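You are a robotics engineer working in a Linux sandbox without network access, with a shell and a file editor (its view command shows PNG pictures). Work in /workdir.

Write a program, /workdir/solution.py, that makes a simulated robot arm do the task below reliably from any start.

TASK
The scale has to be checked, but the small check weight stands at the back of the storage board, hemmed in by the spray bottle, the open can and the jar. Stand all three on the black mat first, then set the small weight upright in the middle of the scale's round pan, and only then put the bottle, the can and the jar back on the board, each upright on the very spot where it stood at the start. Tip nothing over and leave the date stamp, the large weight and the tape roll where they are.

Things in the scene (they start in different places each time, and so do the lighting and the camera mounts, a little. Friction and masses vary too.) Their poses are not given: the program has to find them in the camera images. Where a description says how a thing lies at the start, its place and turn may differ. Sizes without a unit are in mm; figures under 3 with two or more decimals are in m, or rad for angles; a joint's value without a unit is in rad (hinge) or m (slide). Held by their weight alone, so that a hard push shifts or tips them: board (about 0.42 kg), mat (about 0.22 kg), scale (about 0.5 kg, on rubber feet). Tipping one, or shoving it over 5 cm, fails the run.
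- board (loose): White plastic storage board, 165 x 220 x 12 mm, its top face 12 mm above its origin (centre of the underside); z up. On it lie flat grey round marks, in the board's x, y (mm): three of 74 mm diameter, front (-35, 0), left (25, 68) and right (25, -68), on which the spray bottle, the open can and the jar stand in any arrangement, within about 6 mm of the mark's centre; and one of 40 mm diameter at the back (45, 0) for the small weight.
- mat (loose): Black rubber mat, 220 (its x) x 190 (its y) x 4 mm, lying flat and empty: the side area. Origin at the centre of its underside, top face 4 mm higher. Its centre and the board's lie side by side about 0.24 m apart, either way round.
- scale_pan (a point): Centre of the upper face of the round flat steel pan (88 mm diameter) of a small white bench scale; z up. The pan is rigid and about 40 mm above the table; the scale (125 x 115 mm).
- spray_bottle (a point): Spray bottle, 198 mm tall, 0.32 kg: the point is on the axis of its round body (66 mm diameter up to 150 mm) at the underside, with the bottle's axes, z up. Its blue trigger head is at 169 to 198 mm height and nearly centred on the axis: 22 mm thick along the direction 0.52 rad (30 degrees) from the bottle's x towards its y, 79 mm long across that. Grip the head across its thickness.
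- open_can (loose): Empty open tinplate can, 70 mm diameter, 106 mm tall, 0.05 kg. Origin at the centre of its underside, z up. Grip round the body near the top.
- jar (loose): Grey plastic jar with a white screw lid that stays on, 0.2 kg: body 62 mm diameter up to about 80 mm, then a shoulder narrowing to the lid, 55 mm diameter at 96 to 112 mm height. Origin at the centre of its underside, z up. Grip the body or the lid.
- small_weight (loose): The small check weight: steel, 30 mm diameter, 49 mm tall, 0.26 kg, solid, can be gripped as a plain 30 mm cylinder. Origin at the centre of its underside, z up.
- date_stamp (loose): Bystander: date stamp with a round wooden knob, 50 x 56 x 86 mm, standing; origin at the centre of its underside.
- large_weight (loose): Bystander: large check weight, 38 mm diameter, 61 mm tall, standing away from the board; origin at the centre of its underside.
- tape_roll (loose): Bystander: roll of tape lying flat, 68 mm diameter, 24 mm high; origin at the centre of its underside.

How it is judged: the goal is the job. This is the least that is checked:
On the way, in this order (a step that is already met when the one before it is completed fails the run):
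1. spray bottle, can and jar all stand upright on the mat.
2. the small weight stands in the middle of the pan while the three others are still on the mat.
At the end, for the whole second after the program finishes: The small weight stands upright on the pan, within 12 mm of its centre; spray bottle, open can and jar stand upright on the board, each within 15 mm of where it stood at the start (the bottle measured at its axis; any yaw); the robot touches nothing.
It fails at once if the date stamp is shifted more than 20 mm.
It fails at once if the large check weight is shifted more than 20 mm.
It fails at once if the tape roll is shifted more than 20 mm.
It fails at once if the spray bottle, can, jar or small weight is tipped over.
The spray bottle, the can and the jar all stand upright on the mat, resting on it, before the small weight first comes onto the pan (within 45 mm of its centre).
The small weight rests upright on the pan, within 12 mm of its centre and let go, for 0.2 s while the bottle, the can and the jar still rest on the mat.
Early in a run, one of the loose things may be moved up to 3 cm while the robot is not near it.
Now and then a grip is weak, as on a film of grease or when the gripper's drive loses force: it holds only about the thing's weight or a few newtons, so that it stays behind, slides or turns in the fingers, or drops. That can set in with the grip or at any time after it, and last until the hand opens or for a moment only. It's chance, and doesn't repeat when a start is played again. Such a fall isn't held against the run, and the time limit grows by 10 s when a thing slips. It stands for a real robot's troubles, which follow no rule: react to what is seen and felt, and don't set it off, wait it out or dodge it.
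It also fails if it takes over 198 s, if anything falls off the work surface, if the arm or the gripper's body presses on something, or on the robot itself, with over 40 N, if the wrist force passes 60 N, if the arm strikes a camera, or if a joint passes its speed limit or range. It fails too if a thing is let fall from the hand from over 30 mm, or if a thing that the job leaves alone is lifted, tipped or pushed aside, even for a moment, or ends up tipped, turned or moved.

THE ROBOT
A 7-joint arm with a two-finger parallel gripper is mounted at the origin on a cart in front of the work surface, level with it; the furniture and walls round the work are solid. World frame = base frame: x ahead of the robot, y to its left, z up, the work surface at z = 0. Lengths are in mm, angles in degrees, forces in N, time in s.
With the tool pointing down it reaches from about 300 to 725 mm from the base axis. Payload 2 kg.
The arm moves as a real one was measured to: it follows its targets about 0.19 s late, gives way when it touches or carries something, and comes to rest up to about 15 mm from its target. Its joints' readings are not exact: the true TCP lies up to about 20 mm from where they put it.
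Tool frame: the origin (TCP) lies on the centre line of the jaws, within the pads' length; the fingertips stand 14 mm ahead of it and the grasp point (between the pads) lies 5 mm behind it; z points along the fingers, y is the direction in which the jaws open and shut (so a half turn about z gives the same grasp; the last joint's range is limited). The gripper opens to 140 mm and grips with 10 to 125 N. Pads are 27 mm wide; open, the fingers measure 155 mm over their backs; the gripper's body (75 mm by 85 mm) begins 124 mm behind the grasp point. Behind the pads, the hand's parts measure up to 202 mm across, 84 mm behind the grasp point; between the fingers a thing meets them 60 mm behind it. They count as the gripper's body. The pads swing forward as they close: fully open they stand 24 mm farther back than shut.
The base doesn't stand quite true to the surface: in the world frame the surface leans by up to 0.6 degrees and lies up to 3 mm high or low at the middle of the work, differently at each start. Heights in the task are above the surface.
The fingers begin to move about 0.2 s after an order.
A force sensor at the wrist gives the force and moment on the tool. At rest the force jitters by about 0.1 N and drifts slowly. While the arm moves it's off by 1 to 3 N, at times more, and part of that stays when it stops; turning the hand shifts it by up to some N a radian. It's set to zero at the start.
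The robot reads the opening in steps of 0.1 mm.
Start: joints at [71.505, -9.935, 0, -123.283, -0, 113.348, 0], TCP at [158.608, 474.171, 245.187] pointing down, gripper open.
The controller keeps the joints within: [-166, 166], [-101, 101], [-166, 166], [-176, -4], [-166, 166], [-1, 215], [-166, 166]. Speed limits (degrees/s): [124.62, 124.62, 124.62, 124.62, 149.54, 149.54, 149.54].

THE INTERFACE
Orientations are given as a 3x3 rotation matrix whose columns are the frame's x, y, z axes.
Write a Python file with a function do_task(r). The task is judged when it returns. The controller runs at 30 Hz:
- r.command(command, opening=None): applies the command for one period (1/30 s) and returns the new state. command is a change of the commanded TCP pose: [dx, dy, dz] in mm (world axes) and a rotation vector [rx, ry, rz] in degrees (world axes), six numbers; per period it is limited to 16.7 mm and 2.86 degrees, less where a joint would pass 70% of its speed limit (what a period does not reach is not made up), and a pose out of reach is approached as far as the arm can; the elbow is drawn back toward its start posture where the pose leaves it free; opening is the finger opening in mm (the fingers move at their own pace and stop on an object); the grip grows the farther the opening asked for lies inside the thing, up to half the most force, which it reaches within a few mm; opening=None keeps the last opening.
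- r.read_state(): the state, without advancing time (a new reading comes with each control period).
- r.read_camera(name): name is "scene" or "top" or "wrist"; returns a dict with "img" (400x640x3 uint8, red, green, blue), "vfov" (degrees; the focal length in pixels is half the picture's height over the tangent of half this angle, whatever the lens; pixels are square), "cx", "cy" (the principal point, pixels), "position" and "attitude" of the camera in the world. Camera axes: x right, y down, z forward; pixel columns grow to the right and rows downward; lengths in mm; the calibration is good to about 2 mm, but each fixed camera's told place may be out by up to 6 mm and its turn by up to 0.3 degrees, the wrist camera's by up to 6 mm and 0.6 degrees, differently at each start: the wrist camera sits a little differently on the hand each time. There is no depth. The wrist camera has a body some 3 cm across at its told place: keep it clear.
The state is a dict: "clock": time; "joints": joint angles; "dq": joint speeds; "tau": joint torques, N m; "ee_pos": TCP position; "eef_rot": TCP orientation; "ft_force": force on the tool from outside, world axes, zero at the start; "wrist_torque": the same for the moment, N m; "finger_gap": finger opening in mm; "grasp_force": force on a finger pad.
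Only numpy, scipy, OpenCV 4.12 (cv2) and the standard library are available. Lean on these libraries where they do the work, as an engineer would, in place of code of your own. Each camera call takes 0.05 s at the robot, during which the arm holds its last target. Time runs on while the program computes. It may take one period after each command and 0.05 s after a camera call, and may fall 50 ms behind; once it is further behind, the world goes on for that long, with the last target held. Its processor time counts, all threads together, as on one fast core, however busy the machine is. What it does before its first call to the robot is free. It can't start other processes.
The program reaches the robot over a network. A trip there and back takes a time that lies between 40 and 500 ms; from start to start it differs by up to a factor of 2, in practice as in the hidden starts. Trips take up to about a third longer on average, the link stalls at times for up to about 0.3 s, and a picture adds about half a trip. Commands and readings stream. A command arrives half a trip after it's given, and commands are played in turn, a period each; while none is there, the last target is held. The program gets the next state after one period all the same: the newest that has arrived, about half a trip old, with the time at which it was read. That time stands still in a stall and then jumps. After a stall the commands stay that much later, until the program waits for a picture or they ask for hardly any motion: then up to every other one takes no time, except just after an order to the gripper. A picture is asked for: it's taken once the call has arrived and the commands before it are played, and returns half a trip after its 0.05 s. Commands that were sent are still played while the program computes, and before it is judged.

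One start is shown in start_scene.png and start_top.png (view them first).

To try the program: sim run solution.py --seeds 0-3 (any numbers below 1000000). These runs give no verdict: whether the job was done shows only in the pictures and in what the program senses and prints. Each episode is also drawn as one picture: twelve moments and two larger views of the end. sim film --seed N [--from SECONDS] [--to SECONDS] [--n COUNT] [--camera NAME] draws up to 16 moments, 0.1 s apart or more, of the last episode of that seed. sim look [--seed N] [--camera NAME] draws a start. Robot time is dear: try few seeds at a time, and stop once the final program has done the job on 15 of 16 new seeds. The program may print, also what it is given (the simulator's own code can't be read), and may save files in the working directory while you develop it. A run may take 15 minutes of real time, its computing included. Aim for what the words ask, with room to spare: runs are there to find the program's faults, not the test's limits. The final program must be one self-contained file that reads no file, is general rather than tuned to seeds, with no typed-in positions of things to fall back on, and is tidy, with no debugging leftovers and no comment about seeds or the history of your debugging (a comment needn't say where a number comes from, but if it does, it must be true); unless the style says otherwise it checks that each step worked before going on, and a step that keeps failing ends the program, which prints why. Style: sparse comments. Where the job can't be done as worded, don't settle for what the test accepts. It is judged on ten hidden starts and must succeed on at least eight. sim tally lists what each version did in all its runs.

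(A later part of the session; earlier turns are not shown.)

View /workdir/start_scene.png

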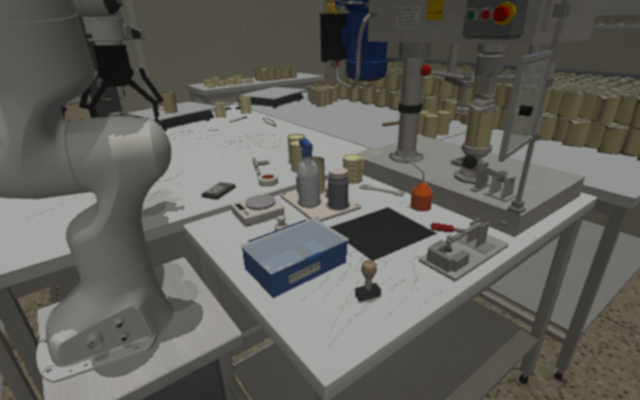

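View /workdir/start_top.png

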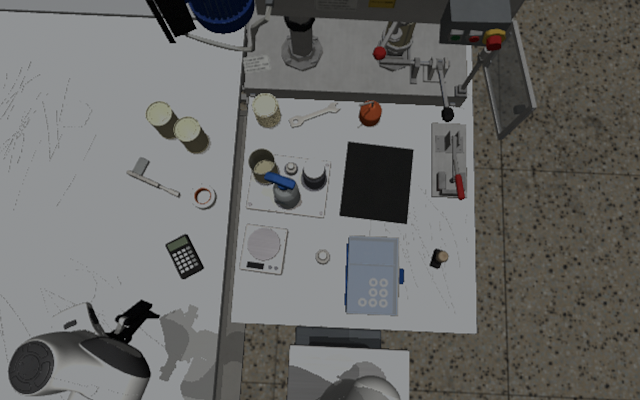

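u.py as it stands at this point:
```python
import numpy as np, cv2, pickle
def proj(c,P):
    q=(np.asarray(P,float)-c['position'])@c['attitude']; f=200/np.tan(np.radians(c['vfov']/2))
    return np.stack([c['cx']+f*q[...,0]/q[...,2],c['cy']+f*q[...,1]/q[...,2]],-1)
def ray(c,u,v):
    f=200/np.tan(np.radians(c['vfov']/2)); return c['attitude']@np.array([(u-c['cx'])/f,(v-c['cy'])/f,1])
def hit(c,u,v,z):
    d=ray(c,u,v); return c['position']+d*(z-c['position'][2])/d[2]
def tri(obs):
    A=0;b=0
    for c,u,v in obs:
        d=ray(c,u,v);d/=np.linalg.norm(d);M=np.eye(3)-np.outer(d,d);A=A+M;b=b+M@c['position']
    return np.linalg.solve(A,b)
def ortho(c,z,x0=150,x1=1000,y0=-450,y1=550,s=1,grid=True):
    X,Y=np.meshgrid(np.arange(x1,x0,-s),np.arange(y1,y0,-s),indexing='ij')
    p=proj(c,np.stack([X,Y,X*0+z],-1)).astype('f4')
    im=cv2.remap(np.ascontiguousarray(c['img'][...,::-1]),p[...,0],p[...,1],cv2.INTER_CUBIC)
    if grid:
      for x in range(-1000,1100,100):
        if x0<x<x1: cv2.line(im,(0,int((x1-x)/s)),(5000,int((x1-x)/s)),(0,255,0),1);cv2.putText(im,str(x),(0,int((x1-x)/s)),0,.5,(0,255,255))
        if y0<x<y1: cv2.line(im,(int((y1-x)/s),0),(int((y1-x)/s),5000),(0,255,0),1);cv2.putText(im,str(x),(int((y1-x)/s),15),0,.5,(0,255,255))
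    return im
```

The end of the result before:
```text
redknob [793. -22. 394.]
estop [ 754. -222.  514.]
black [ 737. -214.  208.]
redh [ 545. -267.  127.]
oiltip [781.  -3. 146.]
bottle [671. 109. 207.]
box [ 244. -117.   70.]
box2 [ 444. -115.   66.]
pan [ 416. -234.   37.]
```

```bash
cd /workdir; cat > p1.py <<'E'
import numpy as np, pickle, time, cv2, os
from scipy.spatial.transform import Rotation as Rot
def hit(c,u,v,z):
    f=200/np.tan(np.radians(c['vfov']/2)); d=c['attitude']@np.array([(u-c['cx'])/f,(v-c['cy'])/f,1]); return c['position']+d*(z-c['position'][2])/d[2]
def do_task(r):
    np.set_printoptions(precision=1,suppress=True)
    s=r.read_state(); log=[]; pics=[]
    cur=np.r_[s['ee_pos'],np.degrees(np.arctan2(s['eef_rot'][1,0],s['eef_rot'][0,0]))]
    def step(p,op=None):
        nonlocal cur
        d=p-cur; st=r.command([*d[:3],0,0,d[3]],op); cur=p.copy(); log.append((cur,st)); return st
    def move(p,v=250,op=None):
        p=np.array(p,float); a=cur.copy(); T=max(1.5*np.linalg.norm((p-a)[:3])/v,1.5*abs(p[3]-a[3])/70,.6); n=int(T*30)
        for i in range(1,n+1):
            t=i/n; step(a+(p-a)*t*t*(3-2*t),op)
    def wait(T,op=None):
        for i in range(int(T*30)): st=step(cur,op)
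        return st
    def snap(n):
        c=r.read_camera(n); c['name']=n; c['state']=r.read_state(); pics.append(c); return c
    c=snap('top'); snap('scene'); snap('wrist')
    im=c['img'].astype(int)
    m=((im.max(2)<30)).astype('u1'); m[:100]=0;m[260:]=0;m[:,:220]=0;m[:,450:]=0
    n,l,st,ce=cv2.connectedComponentsWithStats(cv2.morphologyEx(m,cv2.MORPH_OPEN,np.ones((9,9),'u1')))
    k=1+st[1:,4].argmax(); mat=hit(c,*ce[k],4); by=mat[1]+(240 if mat[1]<60 else -240); print(mat)
    def rep():
        s=wait(1.0); print(cur,s['ee_pos']-cur[:3],np.degrees(Rot.from_matrix(s['eef_rot']@(Rot.from_euler('z',cur[3],degrees=True).as_matrix()@np.diag([1,-1,-1])).T).as_rotvec()),s['ft_force'],s['clock']); snap('wrist')
    move([560,by,260,0]);rep()
    move([630,by,260,0]);rep()
    move([600,by,260,70]);rep();snap('top');snap('scene')
    move([600,by,260,-70]);rep()
    move([600,mat[1],260,0]);rep()
    move([600,mat[1],110,0],op=90);rep();snap('scene')
    move([605,mat[1],110,0]);rep()
    move([605,mat[1]+5,110,0],op=40);rep()
    move([605,mat[1]+5,105,0],op=0);rep();snap('scene');snap('top')
    move([600,mat[1],260,0]);move([400,240 if by>60 else -240,200,0]);rep();snap('top')
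    i=len(os.listdir('d'))
    pickle.dump((log,pics),open(f'd/p1_{int(mat[0])}_{int(mat[1])}.pkl','wb'))
E
sim run p1.py --seeds 0-1; ls d pics
```

```text
seed 0: ran (31.26 s)
  peaks (forces smoothed over 0.04 s; joint_speed as a share of its limit): {'wrist_N': 2.32, 'joint_speed': 0.61}
  printed:
    [624.7 -55.6   4. ]
    [560.  184.4 260.    0. ] [ 1.2 -5.2 -4. ] [-0.7 -1.   1.1] [ 0.4 -0.3 -0.3] 4.575
    [630.  184.4 260.    0. ] [ 0.8 -4.1 -3.9] [-0.9 -0.9 -0.5] [ 0.2 -0.5 -0.4] 6.425
    [600.  184.4 260.   70. ] [ 4.4  7.  -3.8] [ 1.   0.8 -1.1] [ 0.1  0.1 -0. ] 9.15
    [600.  184.4 260.  -70. ] [ 5.9 -0.6 -4.5] [-0.4  0.4  0.9] [-0.2 -1.1  0. ] 13.8333
    [600.  -55.6 260.    0. ] [ 2.7  1.4 -3.2] [ 0.1  0.9 -0.9] [ 0.4 -0.3  0. ] 16.5667
    [600.  -55.6 110.    0. ] [-0.5  1.1 -4.1] [-0.   0.8 -0.8] [ 0.3 -0.5  0.1] 18.7417
    [605.  -55.6 110.    0. ] [-4.9  2.8 -4.1] [ 0.3  0.7 -0.8] [ 0.4 -0.4  0.2] 20.8333
    [605.  -50.6 110.    0. ] [-4.4  3.  -4.2] [ 0.5  0.7 -0.4] [ 0.4 -0.5 -0. ] 22.675
    [605.  -50.6 105.    0. ] [-3.7  3.2  0.5] [ 0.5  0.6 -0.4] [ 0.4 -0.6 -0.1] 24.5
    [400. 240. 200.   0.] [ 3.9 -3.1 -2.9] [-1.   0.9  1. ] [ 0.4 -0.6  0.1] 29.2667
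seed 1: ran (32.25 s)
  peaks (forces smoothed over 0.04 s; joint_speed as a share of its limit): {'wrist_N': 1.65, 'joint_speed': 0.46}
  printed:
    [597.6 211.7   4. ]
    [560.  -28.3 260.    0. ] [-0.3 -4.7 -3.8] [-1.3 -0.8 -0.4] [-0.4  0.2  0.3] 5.3667
    [630.  -28.3 260.    0. ] [ 0.1 -3.7 -4.1] [-1.2 -0.6 -0.5] [-0.6  0.1 -0.2] 7.1833
    [600.  -28.3 260.   70. ] [ 7.6  3.6 -4.1] [ 0.6  0.3 -1. ] [0.2 0.1 0.1] 9.9083
    [600.  -28.3 260.  -70. ] [ 7.  -0.4 -4.4] [0.3 0.3 0.8] [-0.5  0.8 -0.3] 14.5
    [600.  211.7 260.    0. ] [-1.6  2.2 -3.8] [ 0.9 -0.4 -1. ] [-0.5  0.3 -0.1] 17.2167
    [600.  211.7 110.    0. ] [-1.3  0.9 -4.6] [ 0.2  1.  -1. ] [-0.3  0.   0. ] 19.35
    [605.  211.7 110.    0. ] [-4.7 -2.6 -4.6] [-0.3  0.7 -0.8] [-0.4 -0.1  0.1] 21.3917
    [605.  216.7 110.    0. ] [-4.7 -4.  -3.6] [-0.4  0.5 -0.4] [-0.2  0.3  0.2] 23.2083
    [605.  216.7 105.    0. ] [-4.4 -4.5  0. ] [-0.6  0.5 -0.4] [-0.3  0.3  0. ] 24.9917
    [ 400. -240.  200.    0.] [0.9 1.5 0.2] [ 0.3  0.8 -0.7] [ 0.   0.4 -0.2] 30.4167
seed 0 drawn, picture: /workdir/pics/film_3_0.png
seed 1 drawn, picture: /workdir/pics/film_3_1.png
2 run
d:
p0.pkl
p1_597_211.pkl
p1_624_-55.pkl

pics:
film_3_0.png
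film_3_1.png
look_1.png
look_2.png
look_3.png
look_4.png
look_5.png
look_6.png
look_7.png
look_8.png
```

```bash
cd /workdir; python3 -c "
from u import *
log,p=pickle.load(open('d/p1_624_-55.pkl','rb'))
w=[c['img'][...,::-1] for c in p if c['name']=='wrist'][1:]
log2,p2=pickle.load(open('d/p1_597_211.pkl','rb'))
w2=[c['img'][...,::-1] for c in p2 if c['name']=='wrist'][1:]
w=w+w2[:2]
cv2.imwrite('m.png',cv2.convertScaleAbs(np.vstack([np.hstack(w[i:i+3]) for i in (0,3,6,9)]),alpha=1.4))
"; python3 -c "import matplotlib; print(matplotlib.__version__)"
```

View /workdir/m.png

```text
Traceback (most recent call last):
  File "<string>", line 1, in <module>
    import matplotlib; print(matplotlib.__version__)
    ^^^^^^^^^^^^^^^^^
ModuleNotFoundError: No module named 'matplotlib'
```

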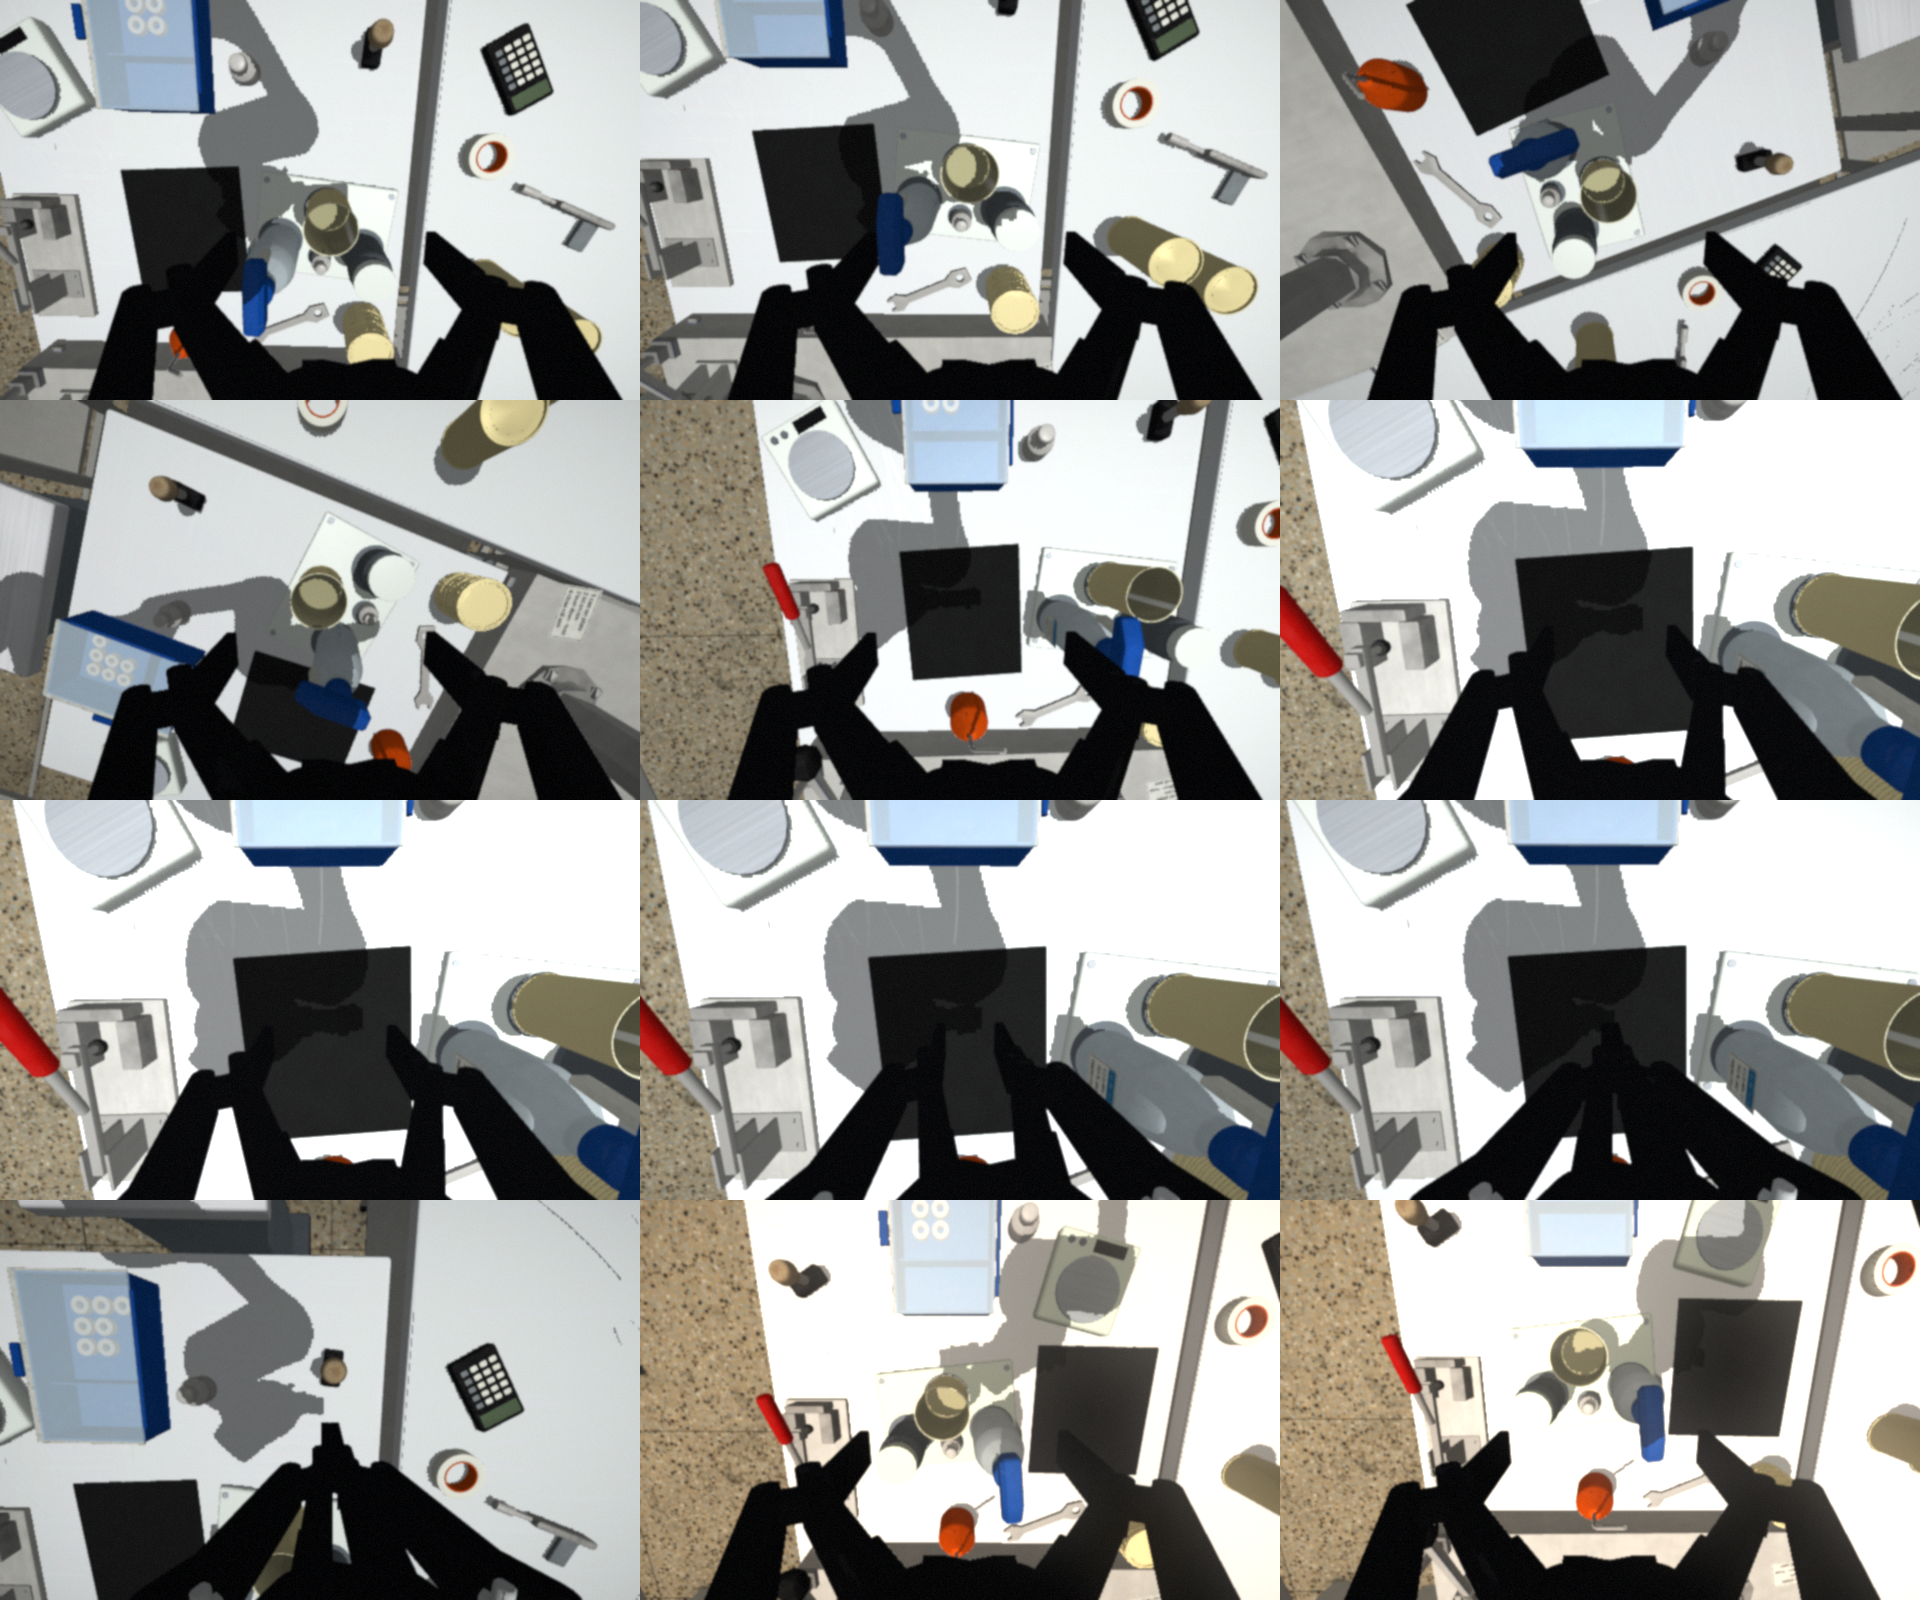

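```bash
cd /workdir; python3 -c "
from u import *
np.set_printoptions(precision=2,suppress=True,linewidth=200)
log,p=pickle.load(open('d/p1_624_-55.pkl','rb'))
w=[c['img'][...,::-1] for c in p if c['name']=='wrist'][1:]
log2,p2=pickle.load(open('d/p1_597_211.pkl','rb'))
w2=[c['img'][...,::-1] for c in p2 if c['name']=='wrist'][1:]
z=[cv2.resize(i[100:320,200:440],None,fx=2.7,fy=2.7,interpolation=cv2.INTER_CUBIC) for i in w[1:4]+w2[1:4]]
cv2.imwrite('m.png',np.vstack([np.hstack(z[:3]),np.hstack(z[3:])]))
for c,s in log[:330:4]+log[440:700:5]: print('%.2f'%s['clock'],c,s['ee_pos']-c[:3],s['joints'],s['ft_force'],s['finger_gap'].__round__(1))
for c in p:
  if c['name']=='wrist':
    s=c['state'];print(s['eef_rot'].T@(c['position']-s['ee_pos']),(s['eef_rot'].T@c['attitude']).ravel())
"
```

View /workdir/m.png

```text
0.64 [158.88 474.3  245.35  71.47] [-0.13  0.1  -0.02] [  71.5    -9.92   -0.01 -123.25   -0.    113.36    0.  ] [-0.05 -0.    0.05] 140.0
0.76 [162.39 471.76 245.47  70.85] [-3.62  2.64 -0.15] [  71.51   -9.92   -0.01 -123.25   -0.    113.36   -0.  ] [-0.05  0.01  0.03] 140.0
0.90 [170.21 466.11 245.76  69.45] [-11.41   8.27  -0.43] [  71.51   -9.92   -0.01 -123.25   -0.    113.36    0.  ] [-0.11 -0.08 -0.01] 140.0
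1.04 [181.91 457.65 246.19  67.37] [-21.86  16.32  -0.86] [  71.51   -9.92   -0.17 -123.25   -0.    113.36   -0.  ] [-0.26  0.49  0.22] 140.0
1.17 [197.06 446.7  246.74  64.67] [-32.36  25.6   -1.49] [  71.36   -9.92   -0.61 -123.26    0.    113.36    0.  ] [-0.41  0.19 -0.38] 140.0
1.31 [215.21 433.58 247.4   61.43] [-39.46  33.88  -3.05] [  70.65   -9.92   -1.31 -123.37   -0.    113.36    0.09] [-2.29  0.87 -0.57] 140.0
1.43 [235.93 418.61 248.16  57.74] [-47.38  42.24  -4.88] [  69.71  -10.01   -2.05 -123.59   -0.    113.36    0.39] [-0.27  0.02 -1.74] 140.0
1.57 [258.78 402.09 249.    53.67] [-51.85  47.6   -6.04] [  68.26  -10.46   -3.12 -124.09   -0.    113.36    0.99] [-1.15  0.58 -0.06] 140.0
1.69 [283.32 384.35 249.89  49.3 ] [-58.15  53.2   -6.22] [  66.73  -11.06   -4.19 -124.62   -0.    113.36    1.64] [-0.23 -0.17 -0.76] 140.0
1.84 [309.12 365.71 250.83  44.7 ] [-59.31  54.68  -5.83] [  64.61  -11.8    -5.58 -125.2    -0.13  113.36    2.57] [ 0.32  0.3  -0.41] 140.0
1.98 [335.74 346.47 251.81  39.96] [-61.49  56.49  -5.66] [  62.5   -12.27   -6.91 -125.51   -0.45  113.36    3.5 ] [-0.21 -0.93 -0.04] 140.0
2.11 [362.75 326.95 252.79  35.15] [-62.81  57.1   -5.81] [  60.22  -12.46   -8.28 -125.56   -0.78  113.36    4.48] [0.12 0.71 0.63] 140.0
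2.24 [389.69 307.47 253.78  30.35] [-64.6   55.45  -7.07] [  57.81  -12.48   -9.66 -125.57   -1.07  113.36    5.49] [ 0.85 -0.69  0.45] 140.0
2.35 [416.15 288.35 254.74  25.63] [-71.53  56.23  -8.26] [  55.8   -12.48  -10.76 -125.55   -1.25  113.36    6.32] [ 0.33  0.41 -1.09] 140.0
2.50 [441.68 269.9  255.68  21.08] [-70.39  49.83  -7.19] [  53.02  -12.39  -12.23 -125.15   -1.39  113.36    7.49] [-0.74 -0.27 -0.88] 140.0
2.64 [465.84 252.44 256.56  16.78] [-67.92  45.82  -5.02] [  50.43  -11.64  -13.52 -123.96   -1.39  113.36    8.61] [ 0.1  -0.39 -0.23] 140.0
2.76 [488.2  236.28 257.38  12.79] [-67.63  44.96  -4.3 ] [  48.36  -10.43  -14.48 -122.5    -1.39  113.36    9.54] [ 1.76  1.85 -1.59] 140.0
2.91 [508.32 221.74 258.11   9.21] [-58.84  38.17  -4.25] [  45.82   -8.32  -15.54 -120.17   -1.39  113.31   10.77] [ 1.08 -0.93 -0.52] 140.0
3.04 [525.76 209.13 258.75   6.1 ] [-52.27  32.26  -4.48] [  43.66   -6.17  -16.27 -117.8    -1.39  113.05   11.86] [ 0.14 -0.46  1.52] 140.0
3.17 [540.08 198.78 259.27   3.55] [-44.59  25.05  -4.42] [  41.63   -3.97  -16.81 -115.29   -1.39  112.63   12.94] [ 0.11 -0.68 -1.15] 140.0
3.30 [550.86 190.99 259.67   1.63] [-37.05  18.08  -4.18] [  39.83   -1.97  -17.11 -112.94   -1.33  112.18   13.88] [ 0.79 -1.24 -0.39] 140.0
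3.44 [557.64 186.09 259.91   0.42] [-26.69  10.21  -3.9 ] [  37.95    0.15  -17.22 -110.42   -0.89  111.63   14.75] [ 0.31 -0.58  0.96] 140.0
3.58 [560.   184.38 260.     0.  ] [-16.12   2.76  -3.83] [  36.48    1.89  -17.21 -108.34   -0.43  111.14   15.4 ] [ 0.96 -1.09 -0.16] 140.0
3.71 [560.   184.38 260.     0.  ] [-6.44 -4.06 -3.87] [  35.39    3.26  -17.21 -106.69   -0.07  110.73   15.85] [ 0.58 -1.38  0.05] 140.0
3.83 [560.   184.38 260.     0.  ] [-0.88 -7.58 -4.07] [  34.6     4.12  -16.99 -105.67    0.1   110.45   16.11] [ 1.2  -0.92  0.26] 140.0
3.97 [560.   184.38 260.     0.  ] [ 1.22 -7.8  -4.3 ] [  33.85    4.54  -16.33 -105.15    0.12  110.29   16.31] [ 0.24 -0.42 -0.22] 140.0
4.10 [560.   184.38 260.     0.  ] [ 1.32 -6.38 -4.22] [  33.22    4.65  -15.57 -104.98    0.12  110.2    16.5 ] [ 0.4  -0.34 -0.09] 140.0
4.24 [560.   184.38 260.     0.  ] [ 1.13 -5.43 -3.98] [  32.55    4.65  -14.81 -104.91    0.12  110.15   16.6 ] [ 0.45 -0.33  0.14] 140.0
4.37 [560.   184.38 260.     0.  ] [ 1.17 -5.28 -3.9 ] [  31.93    4.65  -14.19 -104.89    0.12  110.14   16.63] [ 0.31 -0.27 -0.23] 140.0
4.51 [560.   184.38 260.     0.  ] [ 1.2  -5.27 -3.98] [  31.25    4.66  -13.51 -104.88    0.12  110.14   16.64] [ 0.45 -0.41 -0.27] 140.0
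4.87 [562.4  184.38 260.     0.  ] [-1.27 -4.73 -4.09] [  29.76    4.65  -11.98 -104.86    0.12  110.14   16.7 ] [ 0.33 -0.46 -0.06] 140.0
5.02 [578.15 184.38 260.     0.  ] [-16.98  -4.78  -4.11] [  29.55    4.66  -11.77 -104.86    0.12  110.14   16.71] [ 0.29 -0.49 -0.19] 140.0
5.16 [600.81 184.38 260.     0.  ] [-38.54  -4.88  -3.61] [  29.31    4.79  -11.57 -104.61    0.12  110.07   16.71] [-1.2  -0.84 -1.2 ] 140.0
5.29 [621.17 184.38 260.     0.  ] [-51.02  -5.97  -1.74] [  28.67    5.91  -11.27 -102.97    0.13  109.66   16.71] [-0.07 -1.1  -0.58] 140.0
5.41 [630.   184.38 260.     0.  ] [-45.97  -7.19   0.15] [ 27.78   8.08 -11.01 -99.92   0.39 108.91  16.7 ] [-1.12  0.68 -1.32] 140.0
5.54 [630.   184.38 260.     0.  ] [-26.04  -8.24   0.61] [ 26.55  11.56 -10.67 -95.25   0.88 107.71  16.33] [ 0.38 -0.09  1.45] 140.0
5.67 [630.   184.38 260.     0.  ] [-9.35 -8.76 -1.86] [ 25.44  14.8  -10.24 -91.13   1.24 106.66  15.88] [ 1.91 -0.47  0.8 ] 140.0
5.83 [630.   184.38 260.     0.  ] [-1.06 -8.03 -5.63] [ 24.69  16.74  -9.68 -88.85   1.28 106.07  15.78] [ 0.96 -0.83 -0.21] 140.0
5.96 [630.   184.38 260.     0.  ] [ 0.59 -6.27 -6.03] [ 24.32  17.26  -9.21 -88.13   1.28 105.77  15.78] [ 0.85 -0.33 -0.12] 140.0
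6.08 [630.   184.38 260.     0.  ] [ 0.7  -5.16 -4.88] [ 24.02  17.29  -8.83 -87.88   1.28 105.59  15.78] [0.33 0.07 0.07] 140.0
6.22 [630.   184.38 260.     0.  ] [ 0.87 -4.51 -3.92] [ 23.64  17.3   -8.4  -87.72   1.28 105.49  15.78] [ 0.36 -0.78  0.  ] 140.0
6.36 [630.   184.38 260.     0.  ] [ 0.87 -4.24 -3.87] [ 23.25  17.3   -7.98 -87.69   1.28 105.47  15.78] [ 0.44 -0.43 -0.2 ] 140.0
6.72 [629.83 184.38 260.     0.4 ] [ 0.8  -3.29 -4.14] [ 22.43  17.3   -7.07 -87.68   1.28 105.47  15.78] [ 0.43 -0.41 -0.02] 140.0
6.84 [628.54 184.38 260.     3.4 ] [ 2.08 -3.21 -4.14] [ 22.35  17.29  -6.98 -87.68   1.28 105.47  15.78] [ 0.36 -0.33 -0.11] 140.0
6.98 [626.21 184.38 260.     8.83] [ 4.22 -2.58 -4.22] [ 22.18  17.3   -6.75 -87.68   1.28 105.47  15.43] [ 0.4  -0.37  0.19] 140.0
7.09 [623.1  184.38 260.    16.11] [ 7.06 -1.64 -4.36] [ 21.92  17.3   -6.4  -87.68   1.28 105.47  14.06] [ 0.03 -0.14  0.42] 140.0
7.23 [619.44 184.38 260.    24.64] [10.25 -0.18 -4.56] [ 21.38  17.29  -5.72 -87.68   1.28 105.47  10.1 ] [ 0.39  0.62 -0.37] 140.0
7.38 [615.5  184.38 260.    33.83] [13.64  1.62 -4.81] [ 20.63  17.29  -4.8  -87.68   1.28 105.47   3.53] [ 0.22 -0.06  0.36] 140.0
7.52 [611.53 184.38 260.    43.1 ] [17.01  3.54 -5.  ] [ 19.88  17.29  -3.86 -87.68   1.28 105.47  -4.02] [ 0.55 -0.23 -0.15] 140.0
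7.65 [607.78 184.38 260.    51.85] [19.42  5.35 -5.11] [ 19.11  17.18  -2.89 -87.82   1.28 105.47 -12.53] [-0.48 -0.64 -0.44] 140.0
7.78 [604.5  184.38 260.    59.5 ] [19.26  6.6  -5.12] [ 18.39  16.76  -1.97 -88.38   1.28 105.47 -21.42] [ 0.97  0.85 -0.28] 140.0
7.92 [601.95 184.38 260.    65.45] [17.27  7.39 -4.72] [ 17.74  16.13  -1.14 -89.18   1.28 105.47 -30.09] [-0.05  2.01  1.2 ] 140.0
8.03 [600.38 184.38 260.    69.11] [14.78  7.58 -4.23] [ 17.28  15.54  -0.52 -89.91   1.22 105.47 -37.04] [ 0.12 -0.54 -0.59] 140.0
8.18 [600.   184.38 260.    70.  ] [10.49  7.59 -3.72] [ 16.84  14.86   0.08 -90.77   1.14 105.47 -44.45] [-0.22  0.85  0.06] 140.0
8.32 [600.   184.38 260.    70.  ] [ 7.32  7.44 -3.52] [ 16.61  14.4    0.4  -91.35   1.09 105.47 -49.  ] [-0.27 -0.36  0.21] 140.0
8.45 [600.   184.38 260.    70.  ] [ 5.45  7.27 -3.48] [ 16.56  14.14   0.49 -91.69   1.08 105.47 -51.16] [-0.62 -0.02  0.23] 140.0
8.58 [600.   184.38 260.    70.  ] [ 4.72  7.04 -3.54] [ 16.55  14.04   0.5  -91.84   1.08 105.47 -51.84] [ 0.12  0.2  -0.32] 140.0
8.72 [600.   184.38 260.    70.  ] [ 4.49  7.01 -3.71] [ 16.56  14.02   0.5  -91.88   1.08 105.47 -52.06] [0.12 0.06 0.2 ] 140.0
8.85 [600.   184.38 260.    70.  ] [ 4.4   6.97 -3.8 ] [ 16.56  14.02   0.5  -91.89   1.08 105.47 -52.13] [ 0.04  0.17 -0.21] 140.0
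8.97 [600.   184.38 260.    70.  ] [ 4.38  6.97 -3.84] [ 16.56  14.02   0.5  -91.89   1.08 105.47 -52.15] [-0.01  0.03  0.06] 140.0
9.11 [600.   184.38 260.    70.  ] [ 4.39  6.98 -3.83] [ 16.56  14.02   0.5  -91.89   1.08 105.47 -52.16] [ 0.01  0.06 -0.04] 140.0
9.93 [600.   184.38 260.    69.54] [ 4.4   6.97 -3.82] [ 16.55  14.02   0.5  -91.89   1.08 105.47 -52.17] [-0.01  0.1  -0.05] 140.0
10.06 [600.   184.38 260.    67.59] [ 4.41  6.94 -3.83] [ 16.55  14.02   0.5  -91.89   1.08 105.47 -52.17] [0.19 0.15 0.02] 140.0
10.20 [600.   184.38 260.    64.24] [ 4.41  6.98 -3.82] [ 16.56  14.02   0.5  -91.89   1.08 105.47 -52.17] [0.07 0.03 0.01] 140.0
10.33 [600.   184.38 260.    59.63] [ 4.4   6.98 -3.82] [ 16.56  14.02   0.5  -91.89   1.08 105.47 -51.45] [ 0.31 -0.08 -0.27] 140.0
10.47 [600.   184.38 260.    53.92] [ 4.45  6.69 -3.86] [ 16.55  14.02   0.47 -91.9    1.08 105.47 -48.95] [ 0.58  0.67 -0.16] 140.0
10.57 [600.   184.38 260.    47.24] [ 4.61  6.18 -3.89] [ 16.56  14.02   0.42 -91.9    1.08 105.47 -46.02] [ 0.04 -0.21  0.58] 140.0
10.72 [600.   184.38 260.    39.76] [ 5.03  4.91 -3.84] [ 16.56  14.02   0.3  -91.89   1.08 105.47 -40.57] [ 0.74 -0.35  0.46] 140.0
10.87 [600.   184.38 260.    31.61] [ 5.38  3.71 -3.91] [ 16.76  14.03  -0.02 -91.9    1.08 105.47 -34.12] [-0.84 -0.81 -0.17] 140.0
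10.99 [600.   184.38 260.    22.95] [ 5.51  3.26 -3.91] [ 17.15  14.02  -0.45 -91.9    1.08 105.47 -27.54] [ 0.11 -0.23 -0.36] 140.0
11.13 [600.   184.38 260.    13.92] [ 5.6   3.07 -3.86] [ 17.68  14.02  -1.   -91.89   1.08 105.47 -19.28] [-0.28 -0.42  0.31] 140.0
11.27 [600.   184.38 260.     4.66] [ 5.69  2.73 -3.88] [ 18.19  14.02  -1.54 -91.9    1.08 105.47 -10.91] [-0.25 -0.12  0.59] 140.0
11.38 [600.   184.38 260.    -4.66] [ 5.82  2.31 -3.84] [ 18.63  14.02  -2.01 -91.9    1.08 105.47  -3.23] [ 0.1  -0.7  -0.15] 140.0
11.53 [600.   184.38 260.   -13.92] [ 6.   1.7 -3.8] [ 19.18  14.02  -2.62 -91.9    1.08 105.47   6.95] [ 0.16 -0.84 -0.72] 140.0
11.63 [600.   184.38 260.   -22.95] [ 6.08  1.28 -3.83] [ 19.53  14.02  -3.01 -91.91   1.08 105.47  13.86] [ 0.27 -0.99  1.43] 140.0
11.79 [600.   184.38 260.   -31.61] [ 6.18  0.7  -3.86] [ 20.07  14.02  -3.61 -91.92   1.08 105.47  24.8 ] [-0.26 -0.92  0.28] 140.0
11.93 [600.   184.38 260.   -39.76] [ 6.23  0.26 -3.92] [ 20.49  14.02  -4.06 -91.93   1.08 105.47  33.86] [ 1.43 -1.51  0.28] 140.0
12.07 [600.   184.38 260.   -47.24] [ 6.27 -0.22 -4.  ] [ 20.88  14.02  -4.5  -91.95   1.08 105.47  43.16] [ 0.6  -0.51 -0.39] 140.0
12.20 [600.   184.38 260.   -53.92] [ 6.29 -0.54 -4.03] [ 21.2   14.02  -4.85 -91.97   1.08 105.47  51.47] [ 0.51 -1.44  0.97] 140.0
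12.31 [600.   184.38 260.   -59.63] [ 6.3  -0.82 -4.06] [ 21.42  14.02  -5.09 -91.98   1.08 105.47  57.77] [ 0.65 -0.76 -0.08] 140.0
12.45 [600.   184.38 260.   -64.24] [ 6.29 -1.07 -4.16] [ 21.64  14.02  -5.34 -91.99   1.08 105.47  65.3 ] [-1.06 -0.38  0.87] 140.0
12.59 [600.   184.38 260.   -67.59] [ 6.25 -1.27 -4.23] [ 21.79  14.02  -5.5  -92.01   1.08 105.47  71.85] [-0.01 -0.1  -0.03] 140.0
12.72 [600.   184.38 260.   -69.54] [ 6.23 -1.35 -4.29] [ 21.84  14.02  -5.56 -92.01   1.08 105.47  76.67] [-0.32 -1.29 -0.2 ] 140.0
16.97 [600.   -55.62 251.1    0.  ] [2.74 1.75 5.64] [  0.08   9.12  -5.68 -98.46   1.08 106.66  -4.95] [ 0.35 -0.49 -0.12] 140.0
17.12 [600.   -55.62 221.11   0.  ] [ 2.88  1.75 35.44] [  0.01   9.12  -5.61 -98.49   1.08 106.71  -4.95] [ 0.28 -0.25  1.  ] 140.0
17.31 [600.   -55.62 180.84   0.  ] [ 3.98  1.81 65.9 ] [  -0.21    9.12   -5.35 -100.01    1.08  108.61   -4.95] [-0.53 -0.4   0.86] 101.0
17.48 [600.   -55.62 141.7    0.  ] [ 2.98  1.7  76.31] [  -0.46    9.57   -5.05 -103.7     1.08  112.93   -4.95] [ 1.89  0.83 -0.55] 90.0
17.64 [600.   -55.62 115.14   0.  ] [ 1.68  1.36 60.97] [  -0.71   11.26   -4.75 -107.66    1.08  118.48   -4.99] [ 1.88  1.55 -1.11] 90.0
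17.81 [600.   -55.62 110.     0.  ] [-0.18  0.91 25.58] [  -0.95   13.59   -4.46 -110.62    1.08  123.49   -5.03] [ 0.32 -1.2  -0.61] 90.0
17.94 [600.   -55.62 110.     0.  ] [-1.4   0.69  3.91] [  -1.13   15.08   -4.25 -111.87    1.08  126.03   -5.05] [ 0.13  0.7  -0.46] 90.0
18.13 [600.   -55.62 110.     0.  ] [-1.42  0.68 -4.27] [  -1.36   15.75   -4.01 -112.2     1.08  126.96   -5.05] [-0.09 -0.28  0.34] 90.0
18.30 [600.   -55.62 110.     0.  ] [-0.66  0.72 -4.11] [  -1.54   15.75   -3.83 -112.2     1.08  127.09   -5.05] [ 0.6  -0.47  0.12] 90.0
18.38 [600.   -55.62 110.     0.  ] [-0.57  0.81 -4.09] [  -1.61   15.75   -3.75 -112.2     1.08  127.11   -5.05] [ 0.39 -0.38  0.23] 90.0
18.64 [600.   -55.62 110.     0.  ] [-0.5   1.04 -4.11] [  -1.86   15.75   -3.5  -112.2     1.08  127.12   -5.05] [ 0.25 -0.46  0.1 ] 90.0
19.29 [600.17 -55.62 110.     0.  ] [-0.61  1.47 -4.17] [  -2.23   15.75   -3.11 -112.2     1.08  127.12   -5.05] [ 0.39 -0.62 -0.06] 90.0
19.46 [601.68 -55.62 110.     0.  ] [-2.12  1.48 -4.17] [  -2.24   15.75   -3.11 -112.2     1.08  127.12   -5.05] [ 0.38 -0.51  0.  ] 90.0
19.62 [603.7  -55.62 110.     0.  ] [-4.1   1.65 -4.19] [  -2.3    15.75   -3.03 -112.2     1.08  127.13   -5.05] [ 0.55 -0.3   0.04] 90.0
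19.79 [604.96 -55.62 110.     0.  ] [-5.18  1.89 -4.16] [  -2.41   15.75   -2.91 -112.2     1.08  127.15   -5.05] [ 0.37 -0.37  0.06] 90.0
19.96 [605.   -55.62 110.     0.  ] [-5.05  2.18 -4.12] [  -2.51   15.75   -2.79 -112.2     1.08  127.18   -5.05] [ 0.43 -0.48  0.25] 90.0
20.12 [605.   -55.62 110.     0.  ] [-4.93  2.4  -4.11] [  -2.61   15.75   -2.67 -112.19    1.08  127.2    -5.05] [ 0.44 -0.4   0.11] 90.0
20.27 [605.   -55.62 110.     0.  ] [-4.92  2.48 -4.11] [  -2.7    15.75   -2.58 -112.2     1.08  127.2    -5.05] [ 0.48 -0.46  0.06] 90.0
20.47 [605.   -55.62 110.     0.  ] [-4.91  2.59 -4.13] [  -2.81   15.75   -2.46 -112.19    1.08  127.2    -5.05] [ 0.38 -0.47  0.04] 90.0
20.63 [605.   -55.62 110.     0.  ] [-4.88  2.68 -4.12] [  -2.9    15.75   -2.37 -112.19    1.08  127.2    -5.05] [ 0.55 -0.51 -0.01] 90.0
20.78 [605.   -55.62 110.     0.  ] [-4.89  2.76 -4.13] [  -2.97   15.75   -2.3  -112.19    1.08  127.2    -5.05] [ 0.36 -0.45  0.09] 90.0
21.21 [605.   -54.99 110.     0.  ] [-4.87  2.32 -4.15] [  -3.13   15.75   -2.14 -112.19    1.08  127.2    -5.05] [ 0.4  -0.4   0.03] 90.0
21.38 [605.   -53.12 110.     0.  ] [-4.86  0.5  -4.14] [  -3.14   15.75   -2.12 -112.19    1.08  127.2    -5.05] [ 0.39 -0.32 -0.04] 90.0
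21.55 [605.   -51.25 110.     0.  ] [-4.78 -0.57 -4.14] [  -3.15   15.75   -2.03 -112.19    1.08  127.2    -5.05] [ 0.   -0.1  -0.08] 55.2
21.71 [605.   -50.62 110.     0.  ] [-4.64  0.5  -4.16] [  -3.15   15.75   -1.88 -112.19    1.08  127.2    -5.05] [ 0.25 -0.52 -0.28] 40.1
21.88 [605.   -50.62 110.     0.  ] [-4.47  2.29 -4.14] [  -3.16   15.75   -1.72 -112.19    1.08  127.2    -5.05] [ 0.46 -0.38  0.2 ] 40.1
22.05 [605.   -50.62 110.     0.  ] [-4.45  2.85 -4.15] [  -3.16   15.75   -1.67 -112.19    1.08  127.2    -5.05] [ 0.32 -0.33  0.1 ] 40.1
22.15 [605.   -50.62 110.     0.  ] [-4.45  2.88 -4.16] [  -3.15   15.75   -1.67 -112.19    1.08  127.2    -5.05] [ 0.28 -0.3  -0.01] 40.1
22.38 [605.   -50.62 110.     0.  ] [-4.43  2.94 -4.15] [  -3.15   15.75   -1.67 -112.19    1.08  127.2    -5.05] [ 0.36 -0.33  0.04] 40.1
22.54 [605.   -50.62 110.     0.  ] [-4.45  2.94 -4.17] [  -3.16   15.75   -1.66 -112.19    1.08  127.2    -5.05] [ 0.41 -0.4   0.02] 40.1
22.95 [605.   -50.62 109.96   0.  ] [-4.44  3.09 -4.14] [  -3.25   15.75   -1.56 -112.19    1.08  127.2    -5.05] [ 0.39 -0.3   0.02] 40.1
23.11 [605.   -50.62 108.7    0.  ] [-4.44  3.06 -2.88] [  -3.26   15.75   -1.55 -112.19    1.08  127.2    -5.05] [ 0.38 -0.36  0.04] 40.1
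23.28 [605.   -50.62 106.68   0.  ] [-4.42  3.06 -0.86] [  -3.28   15.75   -1.54 -112.19    1.08  127.2    -5.05] [ 0.28 -0.42 -0.01] 28.0
23.45 [605.   -50.62 105.17   0.  ] [-4.21  3.07  0.71] [  -3.3    15.75   -1.51 -112.19    1.08  127.24   -5.05] [ 0.24 -0.33  0.01] 0.0
23.61 [605.   -50.62 105.     0.  ] [-3.93  3.1   0.96] [  -3.33   15.75   -1.48 -112.19    1.08  127.28   -5.05] [ 0.47 -0.38 -0.07] 0.0
23.78 [605.   -50.62 105.     0.  ] [-3.73  3.05  0.82] [  -3.36   15.77   -1.46 -112.19    1.08  127.33   -5.05] [ 0.54 -0.36  0.18] 0.0
23.95 [605.   -50.62 105.     0.  ] [-3.7   3.1   0.53] [  -3.38   15.8    -1.43 -112.19    1.08  127.36   -5.05] [ 0.51 -0.47 -0.09] 0.0
24.06 [605.   -50.62 105.     0.  ] [-3.7   3.11  0.49] [  -3.39   15.8    -1.42 -112.19    1.08  127.36   -5.05] [ 0.34 -0.43 -0.19] 0.0
24.06 [605.   -50.62 105.     0.  ] [-3.7   3.11  0.49] [  -3.39   15.8    -1.42 -112.19    1.08  127.36   -5.05] [ 0.34 -0.43 -0.19] 0.0
24.42 [605.   -50.62 105.     0.  ] [-3.7   3.16  0.46] [  -3.42   15.8    -1.38 -112.19    1.08  127.36   -5.05] [ 0.39 -0.44 -0.08] 0.0
25.30 [604.83 -50.79 110.32   0.  ] [-3.51  3.37 -4.85] [  -3.48   15.8    -1.33 -112.19    1.08  127.36   -5.05] [ 0.36 -0.44 -0.07] 0.0
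25.46 [603.94 -51.67 137.76   0.  ] [ -2.63   4.25 -32.28] [  -3.48   15.8    -1.33 -112.19    1.08  127.36   -5.05] [ 0.19 -0.37 -0.13] 0.0
25.62 [602.64 -52.98 178.2    0.  ] [  1.38   5.18 -69.76] [  -3.49   15.73   -1.33 -111.9     1.08  127.34   -5.05] [-0.22 -0.88 -1.13] 0.0
25.78 [601.3  -54.32 219.81   0.  ] [  6.47   5.83 -92.18] [  -3.56   14.67   -1.33 -110.44    1.08  125.16   -5.05] [ 0.19  0.6  -2.04] 0.0
25.78 [600.3  -55.32 250.8    0.  ] [   7.46    6.83 -123.16] [  -3.56   14.67   -1.33 -110.44    1.08  125.16   -5.05] [ 0.19  0.6  -2.04] 0.0
26.13 [599.86 -55.41 259.96   0.  ] [  8.37   5.14 -51.49] [  -3.84    9.55   -1.33 -105.39    1.08  115.88   -5.05] [ 1.22 -0.88  0.88] 0.0
26.29 [595.2  -48.53 258.56   0.  ] [  9.55  -1.66 -34.49] [  -3.89    8.75   -1.33 -104.05    1.08  113.34   -5.05] [-0.11  0.13 -0.77] 0.0
26.44 [584.76 -33.09 255.43   0.  ] [ 19.91 -17.53 -12.21] [  -3.95    8.24   -1.33 -101.89    1.08  110.61   -5.05] [ 0.75 -1.54  0.4 ] 0.0
26.62 [569.61 -10.7  250.88   0.  ] [ 35.12 -39.44   4.09] [  -3.98    7.71   -1.27 -100.91    1.08  109.37   -5.05] [-0.23 -0.48  0.57] 0.0
26.79 [550.86  17.01 245.26   0.  ] [ 52.24 -60.46   8.79] [  -3.98    7.6    -0.65 -101.14    1.08  109.23   -5.04] [-0.3  -0.92  0.19] 0.0
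26.92 [529.6   48.44 238.88   0.  ] [ 67.09 -81.04  11.74] [  -3.83    6.98    0.17 -102.32    1.08  109.23   -4.44] [ 0.89 -0.23 -0.51] 0.0
27.12 [506.92  81.97 232.08   0.  ] [ 69.57 -84.41  13.09] [  -2.42    4.4     1.62 -106.24    1.08  109.54   -1.81] [ 1.4  -0.36 -0.31] 0.0
[ -78.42    7.49 -211.03] [ 0.    0.97  0.24 -1.    0.   -0.   -0.   -0.24  0.97]
[ -78.43    7.51 -211.04] [-0.    0.97  0.24 -1.   -0.    0.    0.   -0.24  0.97]
[ -78.44    7.47 -211.07] [ 0.    0.97  0.24 -1.    0.    0.    0.   -0.24  0.97]
[ -78.4     7.46 -211.05] [ 0.    0.97  0.24 -1.    0.   -0.   -0.   -0.24  0.97]
[ -78.33    7.48 -211.01] [-0.    0.97  0.24 -1.    0.   -0.   -0.   -0.24  0.97]
[ -78.44    7.55 -211.05] [ 0.    0.97  0.24 -1.    0.    0.    0.   -0.24  0.97]
[ -78.41    7.46 -211.07] [-0.    0.97  0.24 -1.   -0.   -0.   -0.   -0.24  0.97]
[ -78.42    7.48 -211.05] [-0.    0.97  0.24 -1.    0.   -0.   -0.   -0.24  0.97]
[ -78.4     7.45 -211.04] [-0.    0.97  0.24 -1.   -0.   -0.   -0.   -0.24  0.97]
[ -78.41    7.46 -211.04] [-0.    0.97  0.24 -1.    0.   -0.   -0.   -0.24  0.97]
[ -78.34    7.5  -210.96] [-0.    0.97  0.24 -1.   -0.    0.    0.   -0.24  0.97]
```

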